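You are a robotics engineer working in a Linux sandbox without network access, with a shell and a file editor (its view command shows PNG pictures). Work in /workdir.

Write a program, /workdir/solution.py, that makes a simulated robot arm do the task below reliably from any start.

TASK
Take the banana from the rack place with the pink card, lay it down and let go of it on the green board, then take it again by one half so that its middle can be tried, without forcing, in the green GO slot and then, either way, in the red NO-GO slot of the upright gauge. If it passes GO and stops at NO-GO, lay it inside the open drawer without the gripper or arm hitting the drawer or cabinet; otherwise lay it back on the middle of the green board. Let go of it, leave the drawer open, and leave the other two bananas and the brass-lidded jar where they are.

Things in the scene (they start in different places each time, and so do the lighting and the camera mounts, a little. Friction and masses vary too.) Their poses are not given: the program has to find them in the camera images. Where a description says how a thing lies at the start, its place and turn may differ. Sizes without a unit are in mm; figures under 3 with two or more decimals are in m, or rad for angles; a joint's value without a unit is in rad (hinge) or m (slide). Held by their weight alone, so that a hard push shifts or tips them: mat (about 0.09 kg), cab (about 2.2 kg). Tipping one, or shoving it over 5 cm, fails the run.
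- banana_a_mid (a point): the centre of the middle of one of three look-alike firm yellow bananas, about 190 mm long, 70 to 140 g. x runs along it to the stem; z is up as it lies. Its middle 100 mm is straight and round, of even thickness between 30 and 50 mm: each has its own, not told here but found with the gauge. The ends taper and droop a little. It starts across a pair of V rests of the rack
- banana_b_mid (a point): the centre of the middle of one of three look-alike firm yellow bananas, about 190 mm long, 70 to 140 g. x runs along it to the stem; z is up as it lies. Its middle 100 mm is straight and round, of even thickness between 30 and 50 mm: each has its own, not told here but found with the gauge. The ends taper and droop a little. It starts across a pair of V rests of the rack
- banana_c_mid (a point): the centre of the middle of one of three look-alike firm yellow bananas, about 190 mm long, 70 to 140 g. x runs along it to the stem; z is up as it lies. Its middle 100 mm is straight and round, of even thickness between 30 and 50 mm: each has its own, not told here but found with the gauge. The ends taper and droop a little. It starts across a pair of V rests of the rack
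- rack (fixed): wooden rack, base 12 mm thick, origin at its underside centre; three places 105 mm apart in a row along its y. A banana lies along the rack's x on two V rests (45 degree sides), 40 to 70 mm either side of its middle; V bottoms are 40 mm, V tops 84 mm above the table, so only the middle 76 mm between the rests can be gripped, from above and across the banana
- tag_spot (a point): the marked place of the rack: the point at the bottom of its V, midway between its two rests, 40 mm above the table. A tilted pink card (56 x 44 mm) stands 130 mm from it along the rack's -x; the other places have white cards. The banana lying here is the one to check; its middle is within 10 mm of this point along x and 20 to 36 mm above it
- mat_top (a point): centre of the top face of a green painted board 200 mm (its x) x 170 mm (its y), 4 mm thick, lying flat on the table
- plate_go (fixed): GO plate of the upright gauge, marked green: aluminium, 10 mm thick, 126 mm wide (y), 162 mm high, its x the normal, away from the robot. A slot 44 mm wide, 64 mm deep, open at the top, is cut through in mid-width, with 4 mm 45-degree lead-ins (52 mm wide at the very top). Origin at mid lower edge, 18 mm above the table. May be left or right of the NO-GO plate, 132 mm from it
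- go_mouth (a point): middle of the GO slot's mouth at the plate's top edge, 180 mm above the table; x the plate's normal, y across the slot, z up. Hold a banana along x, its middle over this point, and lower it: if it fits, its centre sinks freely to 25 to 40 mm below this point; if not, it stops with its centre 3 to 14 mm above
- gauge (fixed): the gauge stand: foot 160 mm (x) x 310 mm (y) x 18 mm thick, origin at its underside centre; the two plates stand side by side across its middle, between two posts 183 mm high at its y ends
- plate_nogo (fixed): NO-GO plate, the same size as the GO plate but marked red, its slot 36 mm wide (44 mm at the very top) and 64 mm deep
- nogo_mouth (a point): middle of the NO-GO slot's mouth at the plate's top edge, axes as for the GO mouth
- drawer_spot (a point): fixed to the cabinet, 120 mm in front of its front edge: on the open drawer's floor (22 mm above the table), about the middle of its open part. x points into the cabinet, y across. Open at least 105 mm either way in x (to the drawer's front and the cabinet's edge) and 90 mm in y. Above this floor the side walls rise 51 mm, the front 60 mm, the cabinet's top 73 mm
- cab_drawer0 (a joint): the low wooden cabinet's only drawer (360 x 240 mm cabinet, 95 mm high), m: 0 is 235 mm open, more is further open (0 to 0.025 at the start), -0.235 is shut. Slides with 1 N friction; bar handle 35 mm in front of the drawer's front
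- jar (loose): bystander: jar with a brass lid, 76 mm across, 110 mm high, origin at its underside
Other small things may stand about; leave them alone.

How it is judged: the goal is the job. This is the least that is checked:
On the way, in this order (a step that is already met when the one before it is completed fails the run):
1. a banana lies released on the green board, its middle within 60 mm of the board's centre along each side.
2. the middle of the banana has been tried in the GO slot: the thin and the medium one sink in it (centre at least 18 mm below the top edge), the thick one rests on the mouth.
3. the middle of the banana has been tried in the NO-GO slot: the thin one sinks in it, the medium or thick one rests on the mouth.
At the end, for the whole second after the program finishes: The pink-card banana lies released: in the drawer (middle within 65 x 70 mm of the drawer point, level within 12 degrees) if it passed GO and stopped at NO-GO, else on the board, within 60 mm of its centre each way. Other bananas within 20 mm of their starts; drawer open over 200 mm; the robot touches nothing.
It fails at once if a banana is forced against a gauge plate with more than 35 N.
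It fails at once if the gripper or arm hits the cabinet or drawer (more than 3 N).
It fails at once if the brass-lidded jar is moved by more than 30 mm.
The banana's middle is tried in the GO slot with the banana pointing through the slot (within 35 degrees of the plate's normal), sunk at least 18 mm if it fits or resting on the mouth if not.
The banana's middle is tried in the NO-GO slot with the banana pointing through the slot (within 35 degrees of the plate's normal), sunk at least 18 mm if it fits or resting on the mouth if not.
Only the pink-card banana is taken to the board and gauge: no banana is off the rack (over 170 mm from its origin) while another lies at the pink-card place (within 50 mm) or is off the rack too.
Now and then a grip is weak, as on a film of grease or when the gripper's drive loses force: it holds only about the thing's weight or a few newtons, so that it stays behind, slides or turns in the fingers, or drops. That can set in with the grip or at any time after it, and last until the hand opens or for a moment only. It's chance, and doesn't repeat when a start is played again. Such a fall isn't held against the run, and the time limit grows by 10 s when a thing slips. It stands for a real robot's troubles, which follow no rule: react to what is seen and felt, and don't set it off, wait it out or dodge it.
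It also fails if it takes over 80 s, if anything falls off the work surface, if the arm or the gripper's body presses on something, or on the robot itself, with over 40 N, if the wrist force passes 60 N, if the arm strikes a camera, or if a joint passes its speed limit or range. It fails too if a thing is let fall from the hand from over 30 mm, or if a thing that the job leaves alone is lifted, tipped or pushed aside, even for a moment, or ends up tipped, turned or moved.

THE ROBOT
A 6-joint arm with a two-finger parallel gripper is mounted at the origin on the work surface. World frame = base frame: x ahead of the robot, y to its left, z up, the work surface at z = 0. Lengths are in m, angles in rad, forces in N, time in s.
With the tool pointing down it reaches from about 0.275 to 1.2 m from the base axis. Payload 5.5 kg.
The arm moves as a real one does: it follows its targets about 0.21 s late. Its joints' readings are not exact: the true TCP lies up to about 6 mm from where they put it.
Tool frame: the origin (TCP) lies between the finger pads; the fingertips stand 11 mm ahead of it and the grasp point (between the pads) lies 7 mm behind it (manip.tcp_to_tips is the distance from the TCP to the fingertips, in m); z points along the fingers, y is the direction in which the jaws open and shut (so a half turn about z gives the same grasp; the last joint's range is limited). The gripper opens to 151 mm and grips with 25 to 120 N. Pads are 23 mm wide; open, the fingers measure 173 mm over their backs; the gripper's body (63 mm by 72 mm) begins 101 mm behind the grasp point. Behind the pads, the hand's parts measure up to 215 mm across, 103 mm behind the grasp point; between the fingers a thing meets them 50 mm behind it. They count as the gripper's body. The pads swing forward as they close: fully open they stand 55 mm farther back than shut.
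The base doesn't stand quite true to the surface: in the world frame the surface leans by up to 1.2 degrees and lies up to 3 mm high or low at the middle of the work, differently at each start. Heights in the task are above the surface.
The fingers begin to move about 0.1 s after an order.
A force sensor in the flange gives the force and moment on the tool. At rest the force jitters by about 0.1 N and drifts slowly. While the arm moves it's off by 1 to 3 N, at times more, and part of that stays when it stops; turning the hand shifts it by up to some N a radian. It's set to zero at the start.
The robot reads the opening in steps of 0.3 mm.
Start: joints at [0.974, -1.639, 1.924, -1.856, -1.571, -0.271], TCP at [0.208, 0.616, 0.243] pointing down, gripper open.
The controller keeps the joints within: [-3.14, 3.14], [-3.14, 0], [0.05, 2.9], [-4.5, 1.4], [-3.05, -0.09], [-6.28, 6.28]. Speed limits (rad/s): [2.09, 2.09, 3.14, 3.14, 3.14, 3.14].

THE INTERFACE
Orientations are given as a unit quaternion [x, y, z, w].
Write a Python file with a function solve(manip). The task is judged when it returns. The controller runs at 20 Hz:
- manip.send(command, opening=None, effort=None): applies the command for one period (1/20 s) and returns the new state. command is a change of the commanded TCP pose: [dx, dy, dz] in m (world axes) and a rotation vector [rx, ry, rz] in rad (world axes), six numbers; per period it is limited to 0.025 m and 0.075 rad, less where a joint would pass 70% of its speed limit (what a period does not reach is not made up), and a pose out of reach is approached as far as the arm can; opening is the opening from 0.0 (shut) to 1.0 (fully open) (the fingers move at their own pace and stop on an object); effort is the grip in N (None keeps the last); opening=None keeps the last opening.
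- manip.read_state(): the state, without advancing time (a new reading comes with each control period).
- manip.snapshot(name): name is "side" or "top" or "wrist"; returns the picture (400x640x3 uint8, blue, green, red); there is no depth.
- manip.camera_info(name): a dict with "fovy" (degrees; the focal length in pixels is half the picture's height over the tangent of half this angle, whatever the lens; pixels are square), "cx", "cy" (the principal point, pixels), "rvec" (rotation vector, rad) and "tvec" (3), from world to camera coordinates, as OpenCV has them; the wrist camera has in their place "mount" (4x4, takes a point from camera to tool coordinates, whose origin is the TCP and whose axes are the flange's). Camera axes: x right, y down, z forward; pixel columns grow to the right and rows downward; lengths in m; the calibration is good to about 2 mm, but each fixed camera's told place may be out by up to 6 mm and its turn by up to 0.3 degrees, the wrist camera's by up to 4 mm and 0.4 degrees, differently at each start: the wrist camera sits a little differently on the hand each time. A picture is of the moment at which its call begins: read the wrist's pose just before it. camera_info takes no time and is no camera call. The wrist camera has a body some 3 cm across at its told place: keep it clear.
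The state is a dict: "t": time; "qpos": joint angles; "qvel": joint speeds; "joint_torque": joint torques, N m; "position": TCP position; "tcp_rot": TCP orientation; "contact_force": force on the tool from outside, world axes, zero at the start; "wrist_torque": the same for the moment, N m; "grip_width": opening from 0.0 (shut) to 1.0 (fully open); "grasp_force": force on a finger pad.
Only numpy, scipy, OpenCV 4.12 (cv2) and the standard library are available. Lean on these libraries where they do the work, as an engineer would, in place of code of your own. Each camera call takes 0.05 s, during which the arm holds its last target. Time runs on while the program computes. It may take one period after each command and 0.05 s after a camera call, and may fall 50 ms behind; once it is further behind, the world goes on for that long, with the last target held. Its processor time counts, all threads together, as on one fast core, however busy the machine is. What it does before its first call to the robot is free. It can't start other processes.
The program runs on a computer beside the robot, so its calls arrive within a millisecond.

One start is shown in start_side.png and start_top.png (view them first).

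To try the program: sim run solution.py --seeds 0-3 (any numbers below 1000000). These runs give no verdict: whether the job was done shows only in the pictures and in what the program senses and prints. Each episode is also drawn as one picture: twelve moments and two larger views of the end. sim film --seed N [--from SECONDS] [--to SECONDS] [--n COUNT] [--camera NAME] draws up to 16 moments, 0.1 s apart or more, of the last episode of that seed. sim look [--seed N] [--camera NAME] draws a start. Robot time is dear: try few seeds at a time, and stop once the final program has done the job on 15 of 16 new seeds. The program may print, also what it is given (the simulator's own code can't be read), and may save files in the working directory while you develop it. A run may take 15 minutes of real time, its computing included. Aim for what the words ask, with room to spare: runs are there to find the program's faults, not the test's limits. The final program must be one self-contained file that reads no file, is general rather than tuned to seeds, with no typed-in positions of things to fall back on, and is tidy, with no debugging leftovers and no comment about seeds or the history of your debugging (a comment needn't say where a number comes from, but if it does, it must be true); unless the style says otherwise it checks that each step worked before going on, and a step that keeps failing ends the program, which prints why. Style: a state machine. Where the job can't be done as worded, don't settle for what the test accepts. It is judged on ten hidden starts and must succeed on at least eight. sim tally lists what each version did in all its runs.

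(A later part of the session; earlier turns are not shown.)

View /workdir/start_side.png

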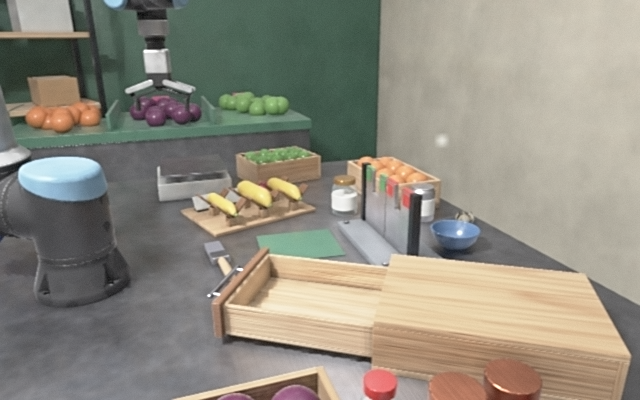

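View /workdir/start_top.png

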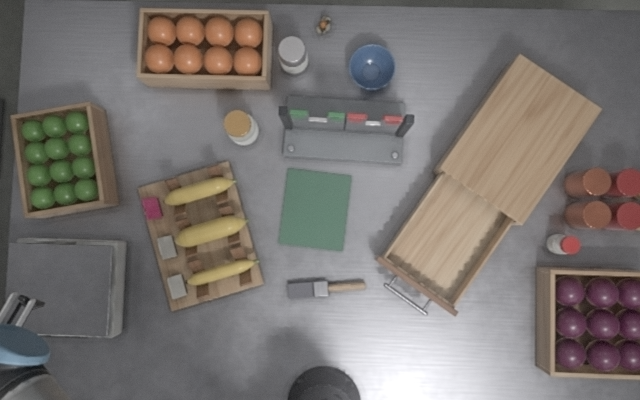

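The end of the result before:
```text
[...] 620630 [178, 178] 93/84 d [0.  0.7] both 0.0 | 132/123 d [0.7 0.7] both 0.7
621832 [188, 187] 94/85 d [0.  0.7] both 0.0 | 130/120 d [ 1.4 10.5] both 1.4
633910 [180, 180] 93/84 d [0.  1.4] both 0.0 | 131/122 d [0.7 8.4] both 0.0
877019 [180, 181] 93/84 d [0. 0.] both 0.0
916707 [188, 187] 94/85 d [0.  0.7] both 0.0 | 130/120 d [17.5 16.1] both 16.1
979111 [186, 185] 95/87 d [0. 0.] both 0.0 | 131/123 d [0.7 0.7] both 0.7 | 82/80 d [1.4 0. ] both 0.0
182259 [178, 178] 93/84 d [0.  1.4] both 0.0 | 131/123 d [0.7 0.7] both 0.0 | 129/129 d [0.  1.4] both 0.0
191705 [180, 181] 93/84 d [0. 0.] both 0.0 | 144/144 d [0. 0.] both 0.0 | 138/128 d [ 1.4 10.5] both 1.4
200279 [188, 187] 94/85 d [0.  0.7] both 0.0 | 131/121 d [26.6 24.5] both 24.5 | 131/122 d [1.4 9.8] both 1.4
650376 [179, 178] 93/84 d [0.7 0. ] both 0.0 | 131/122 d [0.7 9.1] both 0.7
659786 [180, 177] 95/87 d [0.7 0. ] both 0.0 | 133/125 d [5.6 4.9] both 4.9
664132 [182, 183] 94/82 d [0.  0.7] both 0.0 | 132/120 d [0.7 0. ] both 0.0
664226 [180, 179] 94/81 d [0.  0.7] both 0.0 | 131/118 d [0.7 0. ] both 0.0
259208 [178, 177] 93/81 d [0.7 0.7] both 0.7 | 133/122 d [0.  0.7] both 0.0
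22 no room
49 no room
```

```bash
cd /workdir; md5sum solution.py v1.py; F='^ +[0-9.]+ s  (survey|locate|pick|carry_on|lay_on_board|sight_gauge|try_go|try_nogo|deliver)$|printed'; sim run solution.py --seeds 1011 | grep -Ev "$F"
```

```bash
cd /workdir; sed -n 1,640p solution.py
```

```bash
cd /workdir; sed -n '641,$p' solution.py
```

```text
ae24fb8e55e244b8176d3f3a1f524f7d  solution.py
99c30fa8e810524146534c45849054a0  v1.py
seed 1011: ran (46.1 s, 0.1 s of it while the program computed)
  peaks (forces smoothed over 0.04 s; joint_speed as a share of its limit): {'wrist_N': 19.97, 'joint_speed': 0.42}
     32.4 s  GO: sinks, centre -31 mm from the top edge
     37.8 s  NO-GO: sinks, centre -31 mm from the top edge
     44.8 s  done: the banana lies on the board
seed 1011 drawn, picture: /workdir/pics/film_67_1011.png
1 run
```

```text
"""Gauge the pink-card banana and sort it into the drawer or back onto the board.

The overhead camera gives the layout, the wrist camera refines whatever is about to be
touched, and the wrist force ends every lowering. `Job` is the state machine.
Units are m, rad, N and s. The hand always points down; its x axis is the side that
carries the camera, and a held banana lies along that axis.
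"""
from collections import Counter, namedtuple
from dataclasses import dataclass
from itertools import combinations, islice, product

import cv2
import numpy as np
from scipy.optimize import least_squares
from scipy.spatial.transform import Rotation

cv2.setNumThreads(1)

# Robot
PERIOD = 0.05
NEAREST_REACH = 0.36        # keeps the hand and its camera well away from the arm's base
FULL_OPENING = 0.151
TCP_TO_TIPS = 0.011
FINGER_LINK = 0.0793        # radius of the arc on which the pads swing
PAD_GIVE = 0.00005          # the jaws read this much less per newton of grip
GRIP_FORCE = 70.0
LIGHT_GRIP_FORCE = 25.0
PIVOT_FORCE = 12.0          # still carries the banana, but lets it turn between the pads
JAW_PLAY = 0.022            # opening beyond the banana's thickness, to take or leave it

# Things
HALF_BANANA = 0.095
V_BOTTOM = 0.040
RACK_AXIS_HEIGHT = 0.068    # of a banana of middling thickness
CARD_DISTANCE = 0.130
BOARD_HALF = np.array([0.100, 0.085])
BOARD_TOP = 0.004
FOOT_HALF = (0.080, 0.155)
FOOT_TOP = 0.018
MOUTH_HEIGHT = 0.180
SLOT_SPACING = 0.132
SLOT_WIDTH = {"GO": 0.044, "NO-GO": 0.036}
LEAD_IN = 0.004
DRAWER_FLOOR = 0.022
DRAWER_HALF_WIDTH = 0.096   # inside
CABINET_DEPTH = 0.348       # without the drawer's front

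# Plan
HALF_GRIP = 0.038           # from the fingers to the banana's middle when held by one half
LOOK_HEIGHT = 0.215         # the empty hand clears everything
CARRY_HEIGHT = 0.240        # a level banana clears everything
DANGLE_HEIGHT = 0.345       # a hanging banana clears everything
SINK_DEPTH = 0.031
LEVEL = 0.2                 # a banana tilted by less counts as lying flat
MIN_CLEARANCE = 0.005
MAX_VISITS = 7

# Hue from and to (degrees), and the least saturations to try in turn, since glare washes colours out
COLOURS = {
    "pink": (322, 358, (0.30, 0.22, 0.15)),
    "red": (345, 14, (0.28, 0.20, 0.14, 0.10)),
    "green": (95, 175, (0.18, 0.13, 0.09, 0.06)),
    "board": (120, 175, (0.09, 0.06, 0.14)),
    "wood": (8, 62, (0.16, 0.11, 0.22)),
}
STEM_HUE = 57               # between the peel's yellow and the stem's green


class Failure(Exception):
    """The job can't go on."""


class Slipped(Exception):
    """The banana has moved in the fingers or left them."""


# ---------------------------------------------------------------- geometry

def wrap(angle, period=2 * np.pi):
    return (angle + period / 2) % period - period / 2


def heading(yaw):
    return np.array([np.cos(yaw), np.sin(yaw)])


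def turn(yaw):
    c, s = np.cos(yaw), np.sin(yaw)
    return np.array([[c, -s], [s, c]])


def unit(vector):
    return vector / np.linalg.norm(vector)


class Frame(namedtuple("Frame", "xy yaw")):
    """A place and a turn on the table."""

    def world(self, local):
        return np.asarray(local) @ turn(self.yaw).T + self.xy

    def local(self, world):
        return (np.asarray(world) - self.xy) @ turn(self.yaw)

    def shifted(self, offset):
        return Frame(self.xy + offset, self.yaw)


class Block(namedtuple("Block", "frame x y top")):
    """A box standing on the table: its x and y spans in a frame, and its height."""

    def corners(self, bottom=0.0):
        base = self.frame.world([(x, y) for x in self.x for y in self.y])
        return np.vstack([np.c_[base, np.full(4, z)] for z in (bottom, self.top)])

    def distance(self, points):
        """Signed distance from points (..., 3)."""
        xy = self.frame.local(points[..., :2])
        gaps = (np.abs(xy[..., 0] - np.mean(self.x)) - np.ptp(self.x) / 2,
                np.abs(xy[..., 1] - np.mean(self.y)) - np.ptp(self.y) / 2,
                points[..., 2] - self.top)
        outside = np.sqrt(sum(np.maximum(gap, 0) ** 2 for gap in gaps))
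        return outside + np.minimum(np.maximum(np.maximum(gaps[0], gaps[1]), gaps[2]), 0)


@dataclass
class Banana:
    mid: np.ndarray
    yaw: float
    width: float
    length: float
    pitch: float = 0.0      # positive when the end that yaw points to is the lower


# How far ahead of the fingers a held banana and its yellow peel seem to end, its offset to their left, its thickness
Outline = namedtuple("Outline", "reach peel side girth")


# ---------------------------------------------------------------- pictures

class View:
    """A white-balanced picture and the pose of the camera that took it."""

    def __init__(self, image, info, rot, eye):
        focal = image.shape[0] / 2 / np.tan(np.radians(info["fovy"]) / 2)
        self.lens = np.array([[focal, 0, info["cx"]], [0, focal, info["cy"]], [0, 0, 1]])
        self.rot, self.eye = rot, eye
        self.bgr = cv2.GaussianBlur(image.astype(np.float32) / 255, (0, 0), 0.8)
        sample = self.bgr[::8, ::8].reshape(-1, 3)
        level = sample.mean(axis=1)
        tint = sample / (level[:, None] + 1e-3)
        grey = (np.ptp(tint, axis=1) < 0.15) & (level > 0.15) & (level < 0.9)
        if grey.sum() > 100:
            self.bgr /= np.median(tint[grey], axis=0)
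        self.hue, self.sat, self.val = cv2.split(cv2.cvtColor(self.bgr, cv2.COLOR_BGR2HSV))

    def project(self, points):
        pixels = (np.asarray(points) - self.eye) @ self.rot @ self.lens.T
        return pixels[..., :2] / pixels[..., 2:]

    def on_plane(self, pixels, z):
        """Where the pixels' rays meet the level plane at height z."""
        rays = np.c_[pixels, np.ones(len(pixels))] @ np.linalg.inv(self.lens).T @ self.rot.T
        return self.eye[:2] + rays[:, :2] * (z - self.eye[2]) / rays[:, 2:]

    def rectify(self, channel, frame, xs, ys, z):
        """A channel resampled on a level grid; rows follow xs and columns ys."""
        grid = frame.world(np.dstack(np.meshgrid(xs, ys, indexing="ij")))
        pixels = self.project(np.dstack([grid, np.full(grid.shape[:2], z)]))
        return cv2.remap(channel, pixels.astype(np.float32), None, cv2.INTER_LINEAR)

    def masks(self, colour):
        """A mask of a colour for each of its least saturations."""
        low, high, saturations = COLOURS[colour]
        above, below = self.hue > low, self.hue < high
        in_hue = (above & below if low < high else above | below) & (self.val > 0.07)
        for least in saturations:
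            yield opened(in_hue & (self.sat > least), 3)

    def banana_masks(self, point, radius):
        """Ever stricter masks of the yellow found within a radius of a point; wood is only a little redder."""
        centre, rim = self.project([point, point + self.rot[:, 0] * radius])
        near = np.zeros(self.hue.shape, np.uint8)
        cv2.circle(near, tuple(np.rint(centre).astype(int)), int(np.linalg.norm(rim - centre)), 1, -1)
        hue, sat = self.hue[near > 0], self.sat[near > 0]
        yellow = (hue > 39) & (hue < 60) & (sat > 0.24)
        if yellow.sum() < 30:
            return
        peel_sat = min(np.median(sat[yellow & (hue >= np.median(hue[yellow]))]), 0.55)
        least_sat = peel_sat * np.where(self.hue > STEM_HUE, 0.45, 0.6)
        likeness = self.hue + 15 * np.minimum(self.sat / peel_sat - 1, 0)
        likeness *= (self.hue < 85) & (self.sat > least_sat) & (self.val > 0.12)
        for least in np.arange(35.0, 47.0, 1.5):
            yield opened(likeness > least, 3)


def opened(mask, size):
    return cv2.morphologyEx(mask.astype(np.uint8), cv2.MORPH_OPEN, np.ones((size, size), np.uint8))


def grown(mask, size):
    return cv2.dilate(mask, np.ones((size, size), np.uint8))


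def filled(outline, like):
    return cv2.fillPoly(np.zeros_like(like), [outline], 1)


def outlines(mask, least=12):
    contours, _ = cv2.findContours(mask, cv2.RETR_EXTERNAL, cv2.CHAIN_APPROX_NONE)
    return [contour[:, 0] for contour in contours if len(contour) >= least]


def bounding_box(points):
    centre, size, degrees = cv2.minAreaRect((points * 1000).astype(np.float32))
    yaw = np.radians(degrees) + np.pi / 2 * (size[0] < size[1])
    return Frame(np.array(centre) / 1000, yaw), max(size) / 1000, min(size) / 1000


def patches(view, masks, z):
    """Frame (x along it), length and width of each patch in the masks, taken to lie at height z."""
    for mask in masks:
        for outline in outlines(mask):
            yield bounding_box(view.on_plane(outline, z))


def second_of(findings):
    """The second finding that isn't None, else the first: one step clear of where wood still showed."""
    first_two = list(islice((finding for finding in findings if finding is not None), 2))
    return first_two[-1] if first_two else None


def flanks(view, frame, x, z, rough):
    """Where a banana's two edges lie across a frame at x, given roughly; brightness is sharper than colour."""
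    edges = []
    for edge in rough:
        ys = edge + np.arange(-0.005, 0.005, 0.0001)
        profile = view.rectify(view.bgr, frame, x + np.linspace(-0.012, 0.012, 13), ys, z).mean(axis=0)
        steep = np.linalg.norm(profile[10:] - profile[:-10], axis=1)
        steep *= np.exp(-0.5 * ((ys[5:-5] - edge) / 0.004) ** 2)
        edges.append(ys[5 + np.argmax(steep)])
    return np.array(edges)


def sharpen(view, banana):
    """A banana's line and width refined from its edges."""
    frame, z = Frame(banana.mid[:2], banana.yaw), banana.mid[2]
    xs = np.linspace(-0.04, 0.04, 5)
    edges = np.array([flanks(view, frame, x, z, (banana.width / 2, -banana.width / 2)) for x in xs])
    slope, offset = np.polyfit(xs, edges.mean(axis=1), 1)
    return Banana(np.r_[frame.world([0, offset]), z], banana.yaw + np.arctan(slope),
                  np.median(edges[:, 0] - edges[:, 1]), banana.length)


def find_bananas(view, mask, z):
    """The banana-shaped patches of a mask, taken to lie at height z."""
    found = []
    for outline in outlines(mask, 60):
        points = view.on_plane(outline, z)
        axis = np.linalg.eigh(np.cov(points.T))[1][:, 1]
        frame = Frame(points.mean(axis=0), np.arctan2(axis[1], axis[0]))
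        along, across = frame.local(points).T
        middle, length = (along.max() + along.min()) / 2, np.ptp(along)
        sides = [(np.abs(along - middle) < 0.27 * length) & (sign * across > 0) for sign in (1, -1)]
        if not 0.12 < length < 0.25 or min(side.sum() for side in sides) < 8:
            continue
        left, right = (np.polyfit(along[side] - middle, across[side], 1) for side in sides)
        slope, offset = (left + right) / 2
        width = left[1] - right[1]
        if 0.02 < width < 0.066 and np.ptp(across) < width + 0.012:
            found.append(Banana(np.r_[frame.world([middle, offset]), z], frame.yaw + np.arctan(slope), width, length))
    return found


def triangulate(first, second):
    """The banana in space, from two (view, banana) sightings taken apart across it."""
    normals = [unit(np.cross(seen.mid - view.eye, np.r_[heading(seen.yaw), 0])) for view, seen in (first, second)]
    view, seen = second
    rays = [seen.mid + sign * np.r_[heading(seen.yaw), 0] * seen.length / 2 - view.eye for sign in (1, -1)]
    head, tail = (view.eye + ray * ((first[0].eye - view.eye) @ normals[0]) / (ray @ normals[0]) for ray in rays)
    mid, (x, y, z) = (head + tail) / 2, unit(head - tail)
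    scale = (view.eye[2] - mid[2]) / (view.eye[2] - seen.mid[2])
    return Banana(mid, np.arctan2(y, x), seen.width * scale, np.linalg.norm(head - tail), -np.arcsin(z))


def find_banana_near(view, guess):
    """The banana nearest to a guess and pointing its way, with sharp edges."""
    def nearest(mask):
        seen = min(find_bananas(view, mask, guess.mid[2]), default=None,
                   key=lambda banana: np.linalg.norm(banana.mid - guess.mid))
        return seen if seen and np.linalg.norm(seen.mid - guess.mid) < 0.07 else None

    seen = second_of(map(nearest, view.banana_masks(guess.mid, 0.05)))
    if seen is None:
        return None
    seen.yaw = guess.yaw + wrap(seen.yaw - guess.yaw, np.pi)
    return sharpen(view, seen)


def find_held(view, hand, z, width, grip):
    """The outline of the banana in the hand, taken to lie level at height z."""
    root = np.r_[hand.world([0.018, 0]), z]
    xs, ys = np.arange(0.018, 0.165, 0.0007), np.linspace(-1, 1, 81) * (width / 2 + 0.009)
    yellow = view.rectify((view.hue < STEM_HUE).astype(np.uint8), hand, xs, ys, z) > 0
    options = []
    for mask in view.banana_masks(root, 0.008):
        labels = cv2.connectedComponents(view.rectify(mask, hand, xs, ys, z))[1]
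        seed = labels[0, 30:51].max()
        if seed:
            whole = labels == seed
            ends = [xs[rows].max(initial=0.0) for rows in (whole.any(axis=1), (whole & yellow).sum(axis=1) > 8)]
            options.append((whole[:, [0, -1]].mean(), ends))
    if not options:
        return None
    least_spill = min(spill for spill, _ in options)
    reach, peel = second_of(ends for spill, ends in options if spill <= least_spill + 0.005)
    edges = np.array([flanks(view, hand, x, z, (width / 2, -width / 2)) for x in np.linspace(0.028, grip + 0.036, 5)])
    return Outline(reach, peel, np.median(edges[:3].mean(axis=1)), np.median(edges[2:, 0] - edges[2:, 1]))


def find_rack(view):
    """The pink-card banana (pointing away from its card), the other two, and the rack's frame."""
    def row_at(card, mask):
        row = [banana for banana in find_bananas(view, mask, RACK_AXIS_HEIGHT)
               if np.linalg.norm(banana.mid[:2] - card) < 0.29]
        row.sort(key=lambda banana: np.linalg.norm(banana.mid[:2] - card))
        if len(row) != 3:
            return None
        target = row[0]
        along, across = Frame(target.mid[:2], target.yaw).local(card)
        if abs(across) > 0.03 or abs(abs(along) - CARD_DISTANCE) > 0.04:
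            return None
        target.yaw = wrap(target.yaw + np.pi * (along > 0))
        return target, row[1:], Frame(np.mean([banana.mid[:2] for banana in row], axis=0), target.yaw)

    for (card, _), length, width in patches(view, view.masks("pink"), 0.03):
        if 0.035 < length < 0.08 and 0.02 < width < 0.06:
            rack = second_of(row_at(card, mask) for mask in view.banana_masks(np.r_[card, RACK_AXIS_HEIGHT], 0.2))
            if rack:
                return rack
    return None


def find_gauge(view):
    """The gauge's frame, and the side (+1 left, -1 right) of its GO plate."""
    pairs = []
    for colour in ("green", "red"):
        marks = []
        for (centre, _), length, width in patches(view, view.masks(colour), MOUTH_HEIGHT):
            if 0.025 < length < 0.06 and width < 0.032 and all(np.linalg.norm(centre - mark) > 0.01 for mark in marks):
                marks.append(centre)
        pairs.append([(a, b) for a, b in combinations(marks, 2) if abs(np.linalg.norm(a - b) - 0.083) < 0.012])
    for green, red in product(*pairs):
        marks = np.array(green + red)
        across = np.linalg.eigh(np.cov(marks.T))[1][:, 1]
        frame = Frame(marks.mean(axis=0), np.arctan2(-across[0], across[1]))
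        if heading(frame.yaw) @ frame.xy < 0:
            frame = Frame(frame.xy, wrap(frame.yaw + np.pi))
        x, y = frame.local(marks).T
        spacing = y[:2].mean() - y[2:].mean()
        if np.abs(x).max() < 0.008 and abs(abs(spacing) - SLOT_SPACING) < 0.015:
            return frame, np.sign(spacing)
    return None


def find_mouths(view, frame, go_side, z):
    """Both slots' mouths and the gauge's frame, from a wrist picture taken over the plates."""
    greenness = view.bgr[..., 1] - view.bgr[..., 2]
    xs, ys = np.arange(-0.025, 0.025, 0.0005), np.arange(-0.15, 0.15, 0.0005)
    plates = {"GO": (go_side, 1), "NO-GO": (-go_side, -1)}

    strip, marks = view.rectify(greenness, frame, xs, ys, z), []
    for side, sign in plates.values():
        for y in side * np.array([0.036, 0.108]):
            paint = sign * strip[:, np.abs(ys - y) < 0.007].mean(axis=1)
            if paint.max() > 0.04:
                marks.append((y, np.average(xs, weights=np.maximum(paint - paint.max() / 2, 0))))
    if len(marks) < 3:
        return None
    slope, offset = np.polyfit(*np.transpose(marks), 1)
    frame = Frame(frame.world([offset, 0]), frame.yaw - np.arctan(slope))

    profile, centres = view.rectify(greenness, frame, xs[np.abs(xs) < 0.003], ys, z).mean(axis=0), {}
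    for name, (side, sign) in plates.items():
        edges = []
        for way in (1, -1):
            reach = np.arange(0, 0.042, 0.0002)
            paint = sign * np.interp(side * SLOT_SPACING / 2 + way * reach, ys, profile)
            edges.append(way * reach[np.argmax(paint > (paint.max() + paint[0]) / 2)])
        if abs(edges[0] - edges[1] - SLOT_WIDTH[name]) > 0.008:
            return None
        centres[name] = frame.world([0, side * SLOT_SPACING / 2 + np.mean(edges)])

    scale = SLOT_SPACING / np.linalg.norm(centres["GO"] - centres["NO-GO"])
    mouths = {name: view.eye + (np.r_[xy, z] - view.eye) * scale + [0, 0, LEAD_IN / 2]
              for name, xy in centres.items()}
    return mouths, Frame((mouths["GO"][:2] + mouths["NO-GO"][:2]) / 2, frame.yaw)


def fit_board(points, covered):
    """The board's frame from its outline, which lies inside the board's edge where it is `covered`."""
    def misfit(pose):
        gap = (np.abs(Frame(pose[:2], pose[2]).local(points)) - BOARD_HALF).max(axis=1)
        return np.where(covered, np.maximum(gap, 0), gap)

    guesses = []
    for yaw in np.radians(np.arange(-90, 90, 3)):
        local = points @ turn(yaw)
        low, high = local.min(axis=0) + BOARD_HALF, local.max(axis=0) - BOARD_HALF
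        guesses += [np.r_[turn(yaw) @ (x, y), yaw] for x in (low[0], high[0]) for y in (low[1], high[1])]
    guess = min(guesses, key=lambda pose: np.sum(misfit(pose) ** 2))
    fit = least_squares(misfit, guess, loss="soft_l1", f_scale=0.005, max_nfev=20)
    if covered.mean() > 0.75 or np.percentile(np.abs(fit.fun[~covered]), 80) > 0.007:
        return None
    return Frame(fit.x[:2], fit.x[2])


def find_board(view):
    """The board's frame, from those of its edges that the drawer doesn't cover."""
    _, green, red = cv2.split(view.bgr)
    greenness = (green - red) / (green + red + 1e-3)
    near_wood = grown(next(view.masks("wood")), 11)
    for paint in view.masks("board"):
        for core in sorted(outlines(paint, 120), key=cv2.contourArea, reverse=True)[:3]:
            inside = filled(core, paint)
            sharp = opened(grown(inside, 9) & (greenness > 0.4 * np.median(greenness[inside > 0])), 3)
            outline = max(outlines(sharp), key=len, default=core)
            board = fit_board(view.on_plane(outline, BOARD_TOP), near_wood[outline[:, 1], outline[:, 0]] > 0)
            if board:
                return board
    return None


def cabinet_blocks(frame, opening):
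    """Carcass, drawer tray and drawer front, in a frame at the middle of the cabinet's front edge."""
    return (Block(frame, (0, CABINET_DEPTH), (-0.12, 0.12), 0.095),
            Block(frame, (-opening, 0), (-0.104, 0.104), 0.073),
            Block(frame, (-opening - 0.012, -opening), (-0.117, 0.117), 0.082))


def fit_cabinet(view, outline, centre, yaw):
    """Fit the cabinet's place, turn and open length to its outline in pixels, from a rough centre and turn."""
    def misfit(pose):
        gaps = []
        for block in cabinet_blocks(Frame(pose[:2], pose[2]), pose[3]):
            corners = view.project(block.corners(0.01))
            hull = corners[cv2.convexHull(corners.astype(np.float32), returnPoints=False)[:, 0]]
            normals = (np.roll(hull, -1, axis=0) - hull) @ turn(np.pi / 2)
            normals /= np.linalg.norm(normals, axis=1, keepdims=True)
            gaps.append((outline @ normals.T - (hull * normals).sum(axis=1)).max(axis=1))
        return np.min(gaps, axis=0)

    guess = np.r_[centre - 0.045 * heading(yaw), yaw, 0.247]
    rough = least_squares(misfit, guess, loss="soft_l1", f_scale=3.0, x_scale=0.01, max_nfev=15)
    return least_squares(misfit, rough.x, loss="cauchy", f_scale=2.0, x_scale=0.01, max_nfev=15)


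def find_cabinet(view):
    """The cabinet's frame and the drawer's open length."""
    for wood in view.masks("wood"):
        rows, columns = wood.shape
        for core in outlines(opened(wood & (view.hue > 21), 25), 200):
            (centre, yaw), length, _ = bounding_box(view.on_plane(core, 0.08))
            if length < 0.5:
                continue
            outline = max(outlines(wood & grown(filled(core, wood), 35)), key=len)[::4]
            outline = outline[((outline > 1) & (outline < (columns - 2, rows - 2))).all(axis=1)]
            fit = min((fit_cabinet(view, outline, centre, wrap(yaw + flip)) for flip in (0, np.pi)),
                      key=lambda fit: fit.cost)
            if np.median(np.abs(fit.fun)) < 1.8 and 0.215 < fit.x[3] < 0.28:
                return Frame(fit.x[:2], fit.x[2]), fit.x[3]
    return None


def find_bystanders(view):
    """Blocks around the small wood-coloured things: a round one is a jar's lid, a slim one a tool's handle."""
    wood = [next(view.masks("wood"))]
    jars = [Block(frame, (-0.038, 0.038), (-0.038, 0.038), 0.11)
            for frame, length, width in patches(view, wood, 0.11) if 0.055 < width <= length < 0.095]
    tools = [Block(frame, (-0.16, 0.16), (-0.022, 0.022), 0.02)
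             for frame, length, width in patches(view, wood, 0.01) if 0.06 < length < 0.14 and width < 0.04]
    return jars + tools


# ---------------------------------------------------------------- scene and clearance

def pad_swing(opening):
    """How much farther back than shut the pads stand."""
    return FINGER_LINK - np.sqrt(FINGER_LINK ** 2 - (opening / 2) ** 2)


def hand_points(opening):
    """Points on the hand, relative to the TCP with z up, close enough that no wall passes between them."""
    swing = pad_swing(opening)
    # Height, half width along the banana and thickness outward from the pad's face
    sections = [(-TCP_TO_TIPS, 0.012, 0.011), (0.02, 0.012, 0.013), (0.04, 0.018, 0.028), (0.052, 0.028, 0.033)]
    points = [(x, side * (opening / 2 + y), z + swing) for z, half, back in sections for side in (-1, 1)
              for x in np.linspace(-half, half, 3 if half < 0.015 else 5)
              for y in np.linspace(0, back, 2 if back < 0.015 else 4)]
    points += [(x, y, 0.108) for x in np.linspace(-0.032, 0.032, 5) for y in (-0.036, 0, 0.036)]
    return np.array(points)


def banana_points(width):
    """Points on a lying banana's flanks, relative to its middle."""
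    xs = np.linspace(-HALF_BANANA, HALF_BANANA, 17)
    radii = np.interp(np.abs(xs), (0.065, HALF_BANANA), (width / 2, 0.006))
    return np.array([(x, side * radius, -width / 4) for x, radius in zip(xs, radii) for side in (-1, 1)])


class Scene:
    """Where things stand, and how much room they leave."""

    def __init__(self, view):
        found = {"the pink-card banana": find_rack(view), "the gauge": find_gauge(view),
                 "the green board": find_board(view), "the cabinet": find_cabinet(view)}
        missing = [name for name, result in found.items() if result is None]
        if missing:
            raise LookupError("can't find " + " or ".join(missing))
        rack, gauge, self.board, cabinet = found.values()
        self.target, self.others, self.rack = rack
        self.gauge, self.go_side = gauge
        self.cabinet, self.drawer_length = cabinet
        self.bystanders = find_bystanders(view)
        self.table = 0.0

    def shift(self, offset):
        """Move the overhead camera's findings to agree with the wrist camera's."""
        for name in ("rack", "gauge", "board", "cabinet"):
            setattr(self, name, getattr(self, name).shifted(offset))
        self.bystanders = [block._replace(frame=block.frame.shifted(offset)) for block in self.bystanders]

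    @property
    def drawer(self):
        return Frame(self.cabinet.world([-self.drawer_length / 2, 0]), self.cabinet.yaw)

    def blocks(self):
        carcass, tray, front = cabinet_blocks(self.cabinet, self.drawer_length)
        return [carcass, front,
                tray._replace(y=(tray.y[0], -DRAWER_HALF_WIDTH)), tray._replace(y=(DRAWER_HALF_WIDTH, tray.y[1])),
                Block(self.cabinet, (front.x[0] - 0.042, front.x[0]), (-0.064, 0.064), 0.06),
                Block(self.gauge, (-0.01, 0.01), (-0.155, 0.155), 0.183),
                Block(self.gauge, *((-half, half) for half in FOOT_HALF), FOOT_TOP),
                *self.bystanders,
                *(Block(Frame(other.mid[:2], other.yaw), (-HALF_BANANA, HALF_BANANA), (-0.025, 0.025), 0.1)
                  for other in self.others),
                *(Block(self.rack, span, (-0.15, 0.15), 0.084) for span in ((-0.07, -0.04), (0.04, 0.07)))]

    def floor_at(self, xy):
        """Height of the flat surface that a thing lying here rests on, at the least."""
        floors = [(self.board, BOARD_HALF, BOARD_TOP), (self.gauge, FOOT_HALF, FOOT_TOP),
                  (self.drawer, (self.drawer_length / 2, DRAWER_HALF_WIDTH), DRAWER_FLOOR)]
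        return self.table + max([0.0] + [top for frame, half, top in floors if np.all(np.abs(frame.local(xy)) < half)])

    def clearance(self, points, places, yaw, z):
        """Least distance to anything of a body's points, put at each of the places (n, 2)."""
        cloud = np.empty((len(places), len(points), 3))
        cloud[..., :2] = places[:, None] + points[:, :2] @ turn(yaw).T
        cloud[..., 2] = points[:, 2] + z - self.table
        hub = np.r_[places.mean(axis=0), 0]
        span = np.linalg.norm(cloud[..., :2] - hub[:2], axis=-1).max() + 0.04
        near = [block.distance(cloud).min(axis=1) for block in self.blocks() if block.distance(hub) < span]
        return np.min(near + [np.full(len(places), 0.04)], axis=0)

    def openness(self, banana, sideways):
        """Room, up to 5 mm, along the wrist camera's lines of sight to a banana from that far beside it."""
        slant = np.r_[sideways, 0.4]
        points = (banana_points(banana.width) * [1, 1, 0]) @ Rotation.from_euler("z", banana.yaw).as_matrix().T
        points = np.vstack([points + share * slant for share in np.linspace(0.03, 0.4, 12)])
        return min(self.clearance(points, banana.mid[None, :2], 0.0, banana.mid[2])[0], 0.005)

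    def board_spot(self, width, grips):
        return self.lay_spot(self.board, BOARD_HALF, BOARD_TOP, 0.042, np.radians(np.arange(-90, 91, 15)),
                             width, grips)

    def drawer_spot(self, width, grips):
        return self.lay_spot(self.drawer, (self.drawer_length / 2, DRAWER_HALF_WIDTH), DRAWER_FLOOR, 0.012,
                             np.radians(np.arange(-30, 31, 10)), width, grips)

    def lay_spot(self, area, half_size, floor, slack, yaws, width, grips):
        """The place and turn in an area that best combine being central with room for hand and banana.

        `grips` are the distances from the fingers to the banana's middle that must have room.
        """
        hand = hand_points(width + JAW_PLAY) + [0, 0, tcp_above_axis(width)]
        body = np.vstack([banana_points(width)] + [hand - [grip, 0, 0] for grip in set(grips)])
        steps = np.linspace(-slack, slack, 7)
        offsets = np.array([(x, y) for x in steps for y in steps])
        places, options = area.world(offsets), []
        for yaw in yaws:
            room = self.clearance(body, places, area.yaw + yaw, self.table + floor + width / 2)
            overhang = (np.abs(offsets) + HALF_BANANA * np.abs(heading(yaw)) - half_size).max(axis=1)
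            merit = (np.minimum(room, 0.025) - 0.15 * np.linalg.norm(offsets, axis=1) - 0.006 * abs(yaw)
                     - 0.5 * np.maximum(overhang - 0.01, 0) - (room < MIN_CLEARANCE))
            i = np.argmax(merit)
            options.append((merit[i], room[i], Frame(places[i], area.yaw + yaw)))
        _, room, spot = max(options, key=lambda option: option[0])
        if room < MIN_CLEARANCE:
            raise Failure("there is no room to lay the banana down without hitting something")
        return spot


def tcp_above_axis(width):
    """TCP height over a banana's axis that puts the fingertips past the axis but above its underside."""
    return TCP_TO_TIPS - pad_swing(width) - (0.005 + 0.19 * width)


# ---------------------------------------------------------------- arm

class Arm:
    """Cartesian moves of the downward-pointing hand, its jaws and the cameras."""

    def __init__(self, manip):
        self.manip = manip
        self.state = manip.read_state()
        self.target = np.array(self.state["position"])
        self.rot = Rotation.from_quat(self.state["tcp_rot"])
        self.yaw = self.measured_yaw()
        self.home = self.target     # out of the overhead camera's way
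        self.mount_shift = 0.0      # correction to the wrist camera's told place along the jaws
        self.least_opening = 0.0    # Slipped is raised when the jaws close past this
        self.least_grip = 0.0       # or when the pads press with less than this

    @property
    def position(self):
        return np.array(self.state["position"])

    @property
    def force(self):
        return np.array(self.state["contact_force"])

    @property
    def opening(self):
        return self.state["grip_width"] * FULL_OPENING

    @property
    def grip_force(self):
        return self.state["grasp_force"]

    @property
```

```text
    def thickness(self):
        """Of the thing between the pads."""
        return self.opening + PAD_GIVE * self.grip_force

    @property
    def left(self):
        return np.r_[heading(self.yaw + np.pi / 2), 0]

    @property
    def frame(self):
        return Frame(self.position[:2], self.yaw)

    def measured_yaw(self):
        x, y, _ = Rotation.from_quat(self.state["tcp_rot"]).apply([1, 0, 0])
        return np.arctan2(y, x)

    def step(self, target=None, yaw=None, **jaws):
        """Command one period."""
        target = self.target if target is None else np.array(target)
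        self.yaw = self.yaw if yaw is None else yaw
        rot = Rotation.from_euler("xz", [np.pi, self.yaw])
        self.state = self.manip.send(np.r_[target - self.target, (rot * self.rot.inv()).as_rotvec()], **jaws)
        self.target, self.rot = target, rot
        if self.least_opening and self.opening < self.least_opening:
            self.watch_grip(False)
            raise Slipped("the jaws have closed further")
        if self.least_grip and self.grip_force < self.least_grip:
            self.watch_grip(False)
            raise Slipped("the grip has lost its force")

    def watch_grip(self, opening=True, force=False):
        """Choose which signs of a slip each step watches for: the jaws closing, the grip fading."""
        self.least_opening = opening * (self.thickness - PAD_GIVE * GRIP_FORCE - 0.004)
        self.least_grip = force * GRIP_FORCE / 4

    def wait(self, periods):
        """Hold still; returns the mean force."""
        forces = []
        for _ in range(periods):
            self.step()
            forces.append(self.force)
        return np.mean(forces, axis=0)

    def move(self, goal, yaw=None, speed=0.42, guard=None):
        """Go in a straight line. With a guard, stop and return False if the force changes by more."""
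        start, start_yaw, start_force = self.target, self.yaw, self.force
        shift, twist = np.array(goal) - start, 0.0 if yaw is None else yaw - self.yaw
        length = np.linalg.norm(shift)
        cruise = max(length / speed, abs(twist) / 1.1, PERIOD)
        ramp = min(cruise, max(length / 1.3, abs(twist) / 4.0) / cruise)
        rates = np.convolve(*(np.ones(max(int(np.ceil(span / PERIOD)), 1)) for span in (cruise, ramp)))
        for share in np.cumsum(rates) / rates.sum():
            self.step(start + share * shift, start_yaw + share * twist)
            if guard is not None and np.linalg.norm(self.force - start_force) > guard:
                self.back_off()
                return False
        return True

    def back_off(self):
        """Take back the part of the command that the arm hasn't followed yet."""
        lead = self.position - self.target
        self.step(self.target + lead * min(1.0, 0.02 / (np.linalg.norm(lead) + 1e-9)))

    def move_to_height(self, z, **options):
        return self.move(np.r_[self.target[:2], z], **options)

    def rise(self, z, speed=0.3):
        if self.target[2] < z:
            self.move_to_height(z, speed=speed)

    def settle(self, tolerance=0.0008):
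        """Wait for the arm to arrive, making up for anything that its speed limits cut off."""
        for _ in range(3):
            for _ in range(16):
                if (np.linalg.norm(self.position - self.target) < tolerance
                        and abs(wrap(self.measured_yaw() - self.yaw)) < 5 * tolerance):
                    return
                self.step()
            goal, yaw = self.target, self.yaw
            self.target, self.rot = self.position, Rotation.from_quat(self.state["tcp_rot"])
            self.yaw += wrap(self.measured_yaw() - self.yaw)
            self.move(goal, yaw, speed=0.1)
        raise Failure("the arm doesn't reach its target")

    def set_jaws(self, opening, effort=None, wait=True):
        self.watch_grip(False)
        self.step(opening=opening / FULL_OPENING, effort=effort)
        recent = [self.opening]
        while wait and len(recent) < 40 and (len(recent) < 6 or np.ptp(recent[-3:]) > 0.0004):
            self.step()
            recent.append(self.opening)

    def grasp(self, width, doubt):
        """Close slowly on a thing of about this width, centring the hand on it by feel, then grip."""
        zero = self.wait(2)
        opening = width + doubt
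        self.set_jaws(opening, LIGHT_GRIP_FORCE, wait=False)
        self.wait(2)
        for _ in range(80):
            force = self.force - zero
            side = force @ self.left
            if abs(side) > 3.0:
                opening = self.opening
                shift = np.copysign(max(0.35 * (opening - width), 0.0003), side)
                self.step(self.target + shift * self.left, opening=opening / FULL_OPENING)
                self.wait(4)
            elif self.grip_force > 8.0 or opening < width - 0.008:
                break
            else:
                opening -= 0.0007
                self.step(opening=opening / FULL_OPENING)
        self.set_jaws(0.0, GRIP_FORCE)

    def touch_down(self, lowest, speed=0.012, force=2.5):
        """Sink until something pushes back; False if nothing has by height `lowest`."""
        zero = self.wait(2)[2]
        while self.position[2] > lowest:
            self.step(self.target - [0, 0, speed * PERIOD])
            if self.force[2] - zero > force:
                self.back_off()
                return True
        return False

    def look(self, name="wrist"):
        self.state = self.manip.read_state()
        info = self.manip.camera_info(name)
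        if name == "wrist":
            tool, mount = Rotation.from_quat(self.state["tcp_rot"]).as_matrix(), np.array(info["mount"])
            rot, eye = tool @ mount[:3, :3], self.position + tool @ (mount[:3, 3] + [0, self.mount_shift, 0])
        else:
            rot = Rotation.from_rotvec(np.ravel(info["rvec"])).as_matrix().T
            eye = -rot @ np.ravel(info["tvec"])
        return View(self.manip.snapshot(name), info, rot, eye)


# ---------------------------------------------------------------- the job

@dataclass
class Hold:
    """How the banana sits in the hand."""
    grip: float                 # its middle lies this far ahead of the fingers
    drop: float                 # its axis lies this far below the TCP
    pitch: float = 0.0
    outline: Outline = None     # as seen when taken; None once it has moved


class Job:
    """The state machine. Each state is a method that returns the next one, or None at the end."""

    def __init__(self, manip):
        self.arm = Arm(manip)
        self.visits = Counter()
        self.blind_looks = 0        # failed measurements of the lying banana in a row
        self.scene = None
        self.banana = None          # where it was last seen lying
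        self.width = None           # the jaws' reading on it
        self.hold = None
        self.laid_on_board = False
        self.board_felt = False     # whether the table's height comes from the fingertips
        self.mouths = None
        self.sinks = {}             # slot name -> verdict of the trial

    def run(self):
        state = self.survey
        while state is not None:
            name = state.__name__
            self.visits[name] += 1
            if self.visits[name] > MAX_VISITS:
                raise Failure(f"step '{name}' keeps failing")
            self.say(name)
            try:
                state = state()
            except Slipped as slip:
                self.say(f"slip: {slip}")
                state = self.recover

    def say(self, text):
        print(f"{self.arm.state['t']:5.1f} s  {text}")

    @property
    def gauged(self):
        return len(self.sinks) == len(SLOT_WIDTH)

    @property
    def for_drawer(self):
        return self.gauged and self.sinks["GO"] and not self.sinks["NO-GO"]

    # States

    def survey(self):
        """Find everything from above."""
        try:
            self.scene = Scene(self.arm.look("top"))
        except LookupError as error:
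            self.say(error)
            return self.survey
        self.banana = self.scene.target
        self.scene.board_spot(self.banana.width, [0.0, HALF_GRIP])      # fails before anything is touched
        self.arm.set_jaws(0.075, wait=False)
        return self.locate

    def locate(self):
        """Measure the lying banana with the wrist camera, and decide what it needs."""
        seen = self.measure(self.banana)
        self.blind_looks = 0 if seen else self.blind_looks + 1
        if self.blind_looks >= 3:
            raise Failure("the wrist camera can't make out the banana")
        if seen is None:
            return self.search
        if self.width is None and self.banana is self.scene.target:
            self.scene.shift(seen.mid[:2] - self.banana.mid[:2])
            self.scene.table = seen.mid[2] - V_BOTTOM - seen.width / np.sqrt(2)
        seen.mid[2] = max(seen.mid[2], self.scene.floor_at(seen.mid[:2]) + seen.width / 2)
        self.banana = seen
        if not self.laid_on_board:
            self.laid_on_board = self.lies_in(self.scene.board, BOARD_TOP)
        if self.gauged and (self.lies_in(self.scene.drawer, DRAWER_FLOOR) if self.for_drawer
                            else self.lies_in(self.scene.board, BOARD_TOP)):
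            self.say("done: the banana lies " + ("in the drawer" if self.for_drawer else "on the board"))
            return None
        return self.pick

    def pick(self):
        """Take the banana: by its middle until it has lain on the board, then by one half."""
        arm, banana, scene = self.arm, self.banana, self.scene
        width = self.width or banana.width
        grip, yaw, play = self.choose_grip(width)
        slope = np.tan(banana.pitch) * np.cos(yaw - banana.yaw) * (abs(banana.pitch) > LEVEL)
        hold = Hold(grip, tcp_above_axis(width), np.arctan(slope))
        z = banana.mid[2] + grip * slope + hold.drop

        arm.set_jaws(width + play, wait=False)
        arm.move(np.r_[banana.mid[:2] - grip * heading(yaw), arm.target[2]], yaw)
        arm.settle(0.01)
        if self.lies_in(scene.board, BOARD_TOP):
            self.board_felt = self.board_felt or self.feel_board(width + play)
            z = scene.table + BOARD_TOP + width / 2 + hold.drop
        if not self.descend(z):
            self.say("the fingers didn't get down beside the banana")
            arm.rise(LOOK_HEIGHT)
            return self.locate

        arm.grasp(width, 0.011 if self.width is None else 0.005)
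        if arm.opening > 0.012 and arm.grip_force < GRIP_FORCE / 2:
            self.say("the grip has no force: opening and closing again")
            arm.set_jaws(width + play)
            arm.grasp(width, 0.005)
        self.hold = hold
        hold.outline = self.held_outline()
        if hold.outline is None or abs(arm.thickness - width) > 0.006:
            self.say("the grasp missed")
            self.let_go(width + play)
            return self.locate

        thickness = arm.thickness
        try:
            arm.watch_grip(force=True)
            arm.move_to_height(z + 0.028, speed=0.1)
            arm.settle(0.004)
            self.check_hold()
        except Slipped as slip:
            self.say(f"slip on lifting: {slip}")
            arm.watch_grip(False)
            arm.back_off()
            if arm.thickness > thickness - 0.003:
                arm.touch_down(z + 0.005, speed=0.025, force=5.0)
            self.let_go(width + play)
            return self.locate
        self.width = thickness
        arm.mount_shift += hold.outline.side
        return self.carry_on

    def carry_on(self):
        """Lift the firmly held banana clear and choose where it goes next."""
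        self.arm.rise(CARRY_HEIGHT)
        if not self.laid_on_board or self.hold.pitch or (self.hold.grip != HALF_GRIP and not self.gauged):
            return self.lay_on_board
        return self.deliver if self.gauged else self.sight_gauge

    def lay_on_board(self):
        """Lay the banana on the board, where it can be taken again by one half."""
        grips = [self.hold.grip] if self.gauged and not self.for_drawer else [self.hold.grip, HALF_GRIP]
        self.lay(self.scene.board_spot(self.width, grips), BOARD_TOP)
        return self.locate

    def sight_gauge(self):
        """Measure both slots with the wrist camera above the plates, from a new place at each attempt."""
        arm, scene = self.arm, self.scene
        camera_ahead = arm.manip.camera_info("wrist")["mount"][0][3]
        x, y = ((0.0, 0.0), (0.012, 0.008), (-0.012, -0.008))[(self.visits["sight_gauge"] - 1) % 3]
        arm.move(np.r_[scene.gauge.world([x - camera_ahead, y]), CARRY_HEIGHT], scene.gauge.yaw)
        arm.settle()
        self.check_hold()
        found = find_mouths(arm.look(), scene.gauge, scene.go_side, scene.table + MOUTH_HEIGHT)
        if found is None:
            self.say("can't make out the slots")
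            return self.sight_gauge
        self.mouths, gauge = found
        scene.shift((gauge.xy - scene.gauge.xy) / 2)
        scene.gauge = gauge
        return self.try_nogo if "GO" in self.sinks else self.try_go

    def try_go(self):
        return self.try_nogo if self.try_slot("GO") else self.sight_gauge

    def try_nogo(self):
        return self.deliver if self.try_slot("NO-GO") else self.sight_gauge

    def deliver(self):
        """Lay the gauged banana where it belongs."""
        if not self.for_drawer:
            return self.lay_on_board
        self.lay(self.scene.drawer_spot(self.width, [self.hold.grip]), DRAWER_FLOOR)
        return self.locate

    def recover(self):
        """After a slip: look for the banana if it fell, else lay it on the board for a new grip."""
        arm, scene = self.arm, self.scene
        arm.watch_grip(False)
        arm.wait(4)
        if arm.opening < 0.012:
            self.let_go(self.width + JAW_PLAY)
            return self.search
        if self.hold.outline is not None and self.hold_is_firm():
            self.say("the banana still sits as it did")
            arm.watch_grip(force=True)
            return self.carry_on
        self.hold.outline = None
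        arm.watch_grip()
        if np.all(np.abs(scene.gauge.local(arm.position[:2])) < (0.16, 0.25)):
            retreat = 0.45 * (DANGLE_HEIGHT - arm.target[2]) * heading(scene.gauge.yaw)
            arm.move(np.r_[arm.target[:2] - retreat, DANGLE_HEIGHT], speed=0.25)
        return self.lay_on_board

    def search(self):
        """Look for the banana from above, with the arm out of the way if need be."""
        arm, scene = self.arm, self.scene

        def stray(bananas):
            return next((banana for banana in bananas
                         if all(np.linalg.norm(banana.mid[:2] - other.mid[:2]) > 0.045 for other in scene.others)),
                        None)

        arm.set_jaws(0.075, wait=False)
        for clear_view in (False, True):
            if clear_view:
                arm.rise(CARRY_HEIGHT)
                arm.move(arm.home)
                arm.settle(0.02)
            view = arm.look("top")
            masks = view.banana_masks(np.r_[scene.rack.xy, RACK_AXIS_HEIGHT], 0.18)
            banana = second_of(stray(find_bananas(view, mask, scene.table + 0.03)) for mask in masks)
            if banana:
                banana.yaw = wrap(banana.yaw, np.pi)
                self.banana = banana
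                return self.locate
        self.say("can't see the banana")
        return self.search

    # Seeing

    def measure(self, guess):
        """Triangulate the banana from two wrist pictures, one from above it and one from beside that."""
        arm = self.arm
        above = Frame(guess.mid[:2] - 0.055 * heading(guess.yaw), guess.yaw)
        sides = sorted(above.world([(0, 0.12), (0, -0.12)]), key=np.linalg.norm)
        sides = sides[1:] if np.linalg.norm(sides[0]) < NEAREST_REACH else sides
        beside = max(sides, key=lambda xy: 100 * self.scene.openness(guess, xy - above.xy) + np.linalg.norm(xy))
        stations = {"beside": beside, "above": above.xy}
        sightings = {}
        arm.rise(LOOK_HEIGHT)
        for name in sorted(stations, key=lambda name: np.linalg.norm(stations[name] - arm.target[:2])):
            arm.move(np.r_[stations[name], LOOK_HEIGHT], guess.yaw)
            arm.settle(0.003)
            view = arm.look()
            seen = find_banana_near(view, guess)
            if seen is None:
                return None
            sightings[name] = (view, seen)
        banana = triangulate(sightings["beside"], sightings["above"])
        return banana if 0.155 < banana.length < 0.215 else None

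    def lies_in(self, area, floor):
        """Whether the banana lies flat on a floor, well within the allowed distance of its middle."""
        banana = self.banana
        return bool(np.abs(area.local(banana.mid[:2])).max() < 0.052 and abs(banana.pitch) < LEVEL
                    and abs(banana.mid[2] - banana.width / 2 - self.scene.table - floor) < 0.02)

    def held_outline(self):
        view, frame = self.arm.look(), self.arm.frame
        return find_held(view, frame, self.arm.position[2] - self.hold.drop, self.arm.thickness, self.hold.grip)

    def hold_is_firm(self, at_gauge=False):
        """Whether the grip has its force and the banana's end shows where it did when taken.

        A glint can hide the stem, so the peel's end may vouch for it. At the gauge the girth counts
        too: a banana that has moved up or down looks thicker or thinner.
        """
        now, then = self.held_outline(), self.hold.outline
        if now is None or self.arm.grip_force < GRIP_FORCE / 2:
            return False
        moved = min(abs(now.reach - then.reach), abs(now.peel - then.peel))
        return moved < (0.004 if self.hold.grip else 0.008) and (not at_gauge or 0.9 < now.girth / self.width < 1.13)

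    def check_hold(self, at_gauge=False):
        if not self.hold_is_firm(at_gauge):
            self.hold.outline = None
            raise Slipped("the banana has moved in the fingers")

    def held_pitch(self):
        """How far the banana has swung down about the fingers, judged by where its tip shows."""
        outline = self.held_outline()
        if outline is None:
            return np.pi / 2
        mount = self.arm.manip.camera_info("wrist")["mount"]
        ahead, above = mount[0][3], self.hold.drop - mount[2][3]
        lever, pitches = self.hold.grip + HALF_BANANA, np.radians(np.arange(0, 91))
        reaches = ahead + (lever * np.cos(pitches) - ahead) * above / (above + lever * np.sin(pitches))
        return pitches[np.argmin(np.abs(reaches - outline.reach))]

    # Handling

    def choose_grip(self, width):
        """The distance from fingers to middle, the hand's turn and the jaws' play: the best that have room."""
        banana = self.banana
        on_rack = np.all(np.abs(self.scene.rack.local(banana.mid[:2])) < (0.03, 0.13))
        if on_rack and abs(wrap(banana.yaw - self.scene.rack.yaw, np.pi)) < 0.2:
            return 0.0, banana.yaw, JAW_PLAY
        grips = [0.0, 0.02, HALF_GRIP, 0.05, 0.062]
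        if self.laid_on_board and abs(banana.pitch) < LEVEL:
            grips.insert(0, HALF_GRIP)
        yaws = (banana.yaw, banana.yaw - np.copysign(np.pi, banana.yaw))
        for grip, yaw, play in product(grips, yaws, (JAW_PLAY, JAW_PLAY / 2)):
            z = banana.mid[2] + grip * np.tan(banana.pitch) * np.cos(yaw - banana.yaw) + tcp_above_axis(width)
            place = banana.mid[:2] - grip * heading(yaw)
            if self.scene.clearance(hand_points(width + play), place[None], yaw, z)[0] > MIN_CLEARANCE:
                return grip, yaw, play
        raise Failure("the banana lies where the hand has no room to take it")

    def descend(self, z):
        """Go down to a height, the last part slowly; False if something is in the way."""
        if self.arm.target[2] > z + 0.04:
            self.arm.move_to_height(z + 0.04, speed=0.3)
            self.arm.settle(0.006)
        arrived = self.arm.move_to_height(z, speed=0.06, guard=6.0)
        self.arm.wait(5)
        return arrived

    def feel_board(self, opening):
        """Find the board's height with the open fingertips."""
        arm = self.arm
        tips = TCP_TO_TIPS - pad_swing(opening)
        expected = self.scene.table + BOARD_TOP + tips
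        if not (self.descend(expected + 0.01) and arm.touch_down(expected - 0.015, speed=0.01)):
            return False
        self.scene.table += arm.position[2] - expected
        arm.rise(arm.target[2] + 0.003)
        arm.wait(3)
        return True

    def let_go(self, opening):
        self.arm.set_jaws(opening)
        self.hold = None
        self.arm.rise(self.arm.target[2] + 0.03, speed=0.1)
        self.arm.rise(LOOK_HEIGHT)

    def lay(self, spot, floor):
        """Lower the banana onto a floor until it is felt to rest there, and let go."""
        arm, hold = self.arm, self.hold
        resting = self.scene.table + floor + self.width / 2 + hold.drop
        above = spot.world([-hold.grip, 0])
        if np.linalg.norm(above - arm.target[:2]) > 0.015 or abs(spot.yaw - arm.yaw) > 0.1:
            arm.rise(CARRY_HEIGHT + 0.02 * (hold.outline is None))
        arm.move(np.r_[above, arm.target[2]], spot.yaw)
        arm.settle(0.005)
        try:
            if hold.outline is None or hold.pitch:
                self.lay_askew(spot, resting)
            else:
                self.lay_level(resting, 0.006 if self.board_felt and floor == BOARD_TOP else 0.012)
        except Slipped as slip:
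            if arm.position[2] > resting + 0.018:
                raise
            self.say(f"slip just above the floor: {slip}")
            arm.watch_grip(False)
            arm.back_off()
        self.banana = Banana(np.r_[spot.xy, self.scene.table + floor + self.width / 2], spot.yaw,
                             self.width, 2 * HALF_BANANA)
        self.let_go(self.width + JAW_PLAY)

    def lay_level(self, resting, doubt):
        """Touch down at about the TCP height `resting`, going slowly for the last `doubt`."""
        arm = self.arm
        self.check_hold()
        arrived = self.descend(resting + doubt)
        self.check_hold()
        if not (arrived and arm.touch_down(resting - 0.016, speed=0.01, force=2.0)):
            self.hold.outline = None
            raise Slipped("the banana didn't touch down where it should")
        if not self.board_felt:
            self.scene.table += arm.position[2] - resting

    def lay_askew(self, spot, resting):
        """Stand the low end of a tilted banana on the floor, and swing it level about that end."""
        arm, hold = self.arm, self.hold
        pitch = hold.pitch if hold.outline is not None else self.held_pitch()
        way, pitch = np.copysign(1.0, pitch), abs(pitch)
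        lever = HALF_BANANA + way * hold.grip
        self.say(f"the banana hangs about {np.degrees(pitch):.0f} degrees off level")
        clear = resting + lever * np.sin(pitch) + 0.018
        arm.rise(clear, speed=0.1)
        arm.move(np.r_[spot.world([way * lever * (1 - np.cos(pitch)) - hold.grip, 0]), arm.target[2]])
        arm.move_to_height(clear, speed=0.25, guard=6.0)
        arm.settle(0.004)
        zero = arm.wait(2)[2]
        touched = arm.touch_down(max(clear - 0.04, resting + 0.018), speed=0.03 if pitch < 0.8 else 0.015)
        if not touched and arm.position[2] < resting + 0.025:
            arm.touch_down(resting - 0.004)
            return

        pitch = min(pitch + 0.25, np.arcsin(min((arm.position[2] - resting + 0.012) / lever, 0.985)))
        opening = arm.thickness - PAD_GIVE * PIVOT_FORCE
        for _ in range(160):
            if arm.position[2] < resting + 0.012:
                arm.back_off()
                return
            push = arm.force[2] - zero
            swing = 0.002 * np.clip((18.0 - push) / 10.0, 0, 1)
            pitch = max(pitch - swing / lever, 0.0)
            opening += np.clip(0.00001 * (arm.grip_force - PIVOT_FORCE), -0.0001, 0.0001)
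            shift = np.r_[-way * swing * np.sin(pitch) * heading(arm.yaw),
                          0.00003 * (push - 5.0) - swing * np.cos(pitch)]
            arm.step(arm.target + shift, opening=max(opening, 0.0) / FULL_OPENING)
        raise Failure("the tilted banana won't lie down")

    def try_slot(self, name):
        """Try the banana's middle in a slot and note whether it sinks; False if the trial is in doubt."""
        arm, gauge = self.arm, self.scene.gauge
        mouth, slot = self.mouths[name], SLOT_WIDTH[name]
        top_edge = (mouth[2] + self.scene.table + MOUTH_HEIGHT) / 2     # as seen, and as felt on the board
        level = top_edge + self.hold.drop       # TCP height with the banana's centre at the top edge
        first_touch = np.sqrt(max((self.width / 2) ** 2 - (slot / 2 - 0.002) ** 2, 0)) - LEAD_IN

        arm.move(np.r_[mouth[:2] - self.hold.grip * heading(gauge.yaw), level + 0.05], gauge.yaw)
        arm.settle(0.003)
        self.check_hold(at_gauge=True)
        outline = self.held_outline() or self.hold.outline
        sag = np.clip(0.14 * (self.width / outline.girth - 1), 0, 0.015)
        arm.move(np.r_[arm.target[:2] - outline.side * arm.left[:2], level + first_touch + sag + 0.007],
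                 speed=0.06, guard=5.0)
        arm.wait(4)
        sunk = self.feel_into_slot(level)
        height = arm.position[2] - level
        self.check_hold(at_gauge=True)
        arm.move_to_height(level + 0.05, speed=0.12)
        self.say(f"{name}: {'sinks' if sunk else 'stops'}, centre {height * 1000:+.0f} mm from the top edge")
        if abs(self.width - slot) > 0.002 and sunk != (self.width < slot):
            self.say("that disagrees with the jaws' reading")
            return False
        self.sinks[name] = sunk
        return True

    def feel_into_slot(self, level):
        """Lower the banana, yielding sideways to the lead-ins; True if it sinks, False if it comes to rest."""
        arm = self.arm
        zero, touching, resting_at = arm.wait(3), False, []
        checked_at, sunk_under_load = arm.position[2], 0.0
        for _ in range(200):
            force = arm.force - zero
            push, side = force[2], force @ arm.left
            depth = level - arm.target[2]
            if depth >= SINK_DEPTH:
                arm.wait(8)
                return True
            if not touching and push > 1.8:
                touching = True
                arm.back_off()
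                continue
            touching = touching and (push > 0.8 or depth < 0.006)
            resting_at = resting_at + [arm.position[2]] if push > 2.0 and abs(side) < 0.5 * push else []
            if len(resting_at) >= 14 and resting_at[-14] - resting_at[-1] < 0.0004:
                return bool(depth > 0.018)      # that deep, it rests on the slot's bottom
            if touching:
                sink = np.clip(0.00004 * (4.0 - push), -0.0005, 0.0003)
            else:
                sink = PERIOD * (0.009 if depth < 0.007 else 0.03)
            dodge = np.clip(0.00004 * (side - np.clip(side, -0.8, 0.8)), -0.0003, 0.0003)
            arm.step(arm.target + dodge * arm.left - [0, 0, sink])
            sunk_under_load += sink * (touching and push > max(0.8, 0.8 * abs(side)))
            if sunk_under_load > 0.006:
                break
            if checked_at - arm.position[2] > 0.012:
                checked_at = arm.position[2]
                self.check_hold(at_gauge=True)
        self.hold.outline = None
        raise Slipped("the banana neither sinks freely nor comes to rest")


def solve(manip):
    try:
        Job(manip).run()
    except Failure as failure:
        print(f"Stopped: {failure}")
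```

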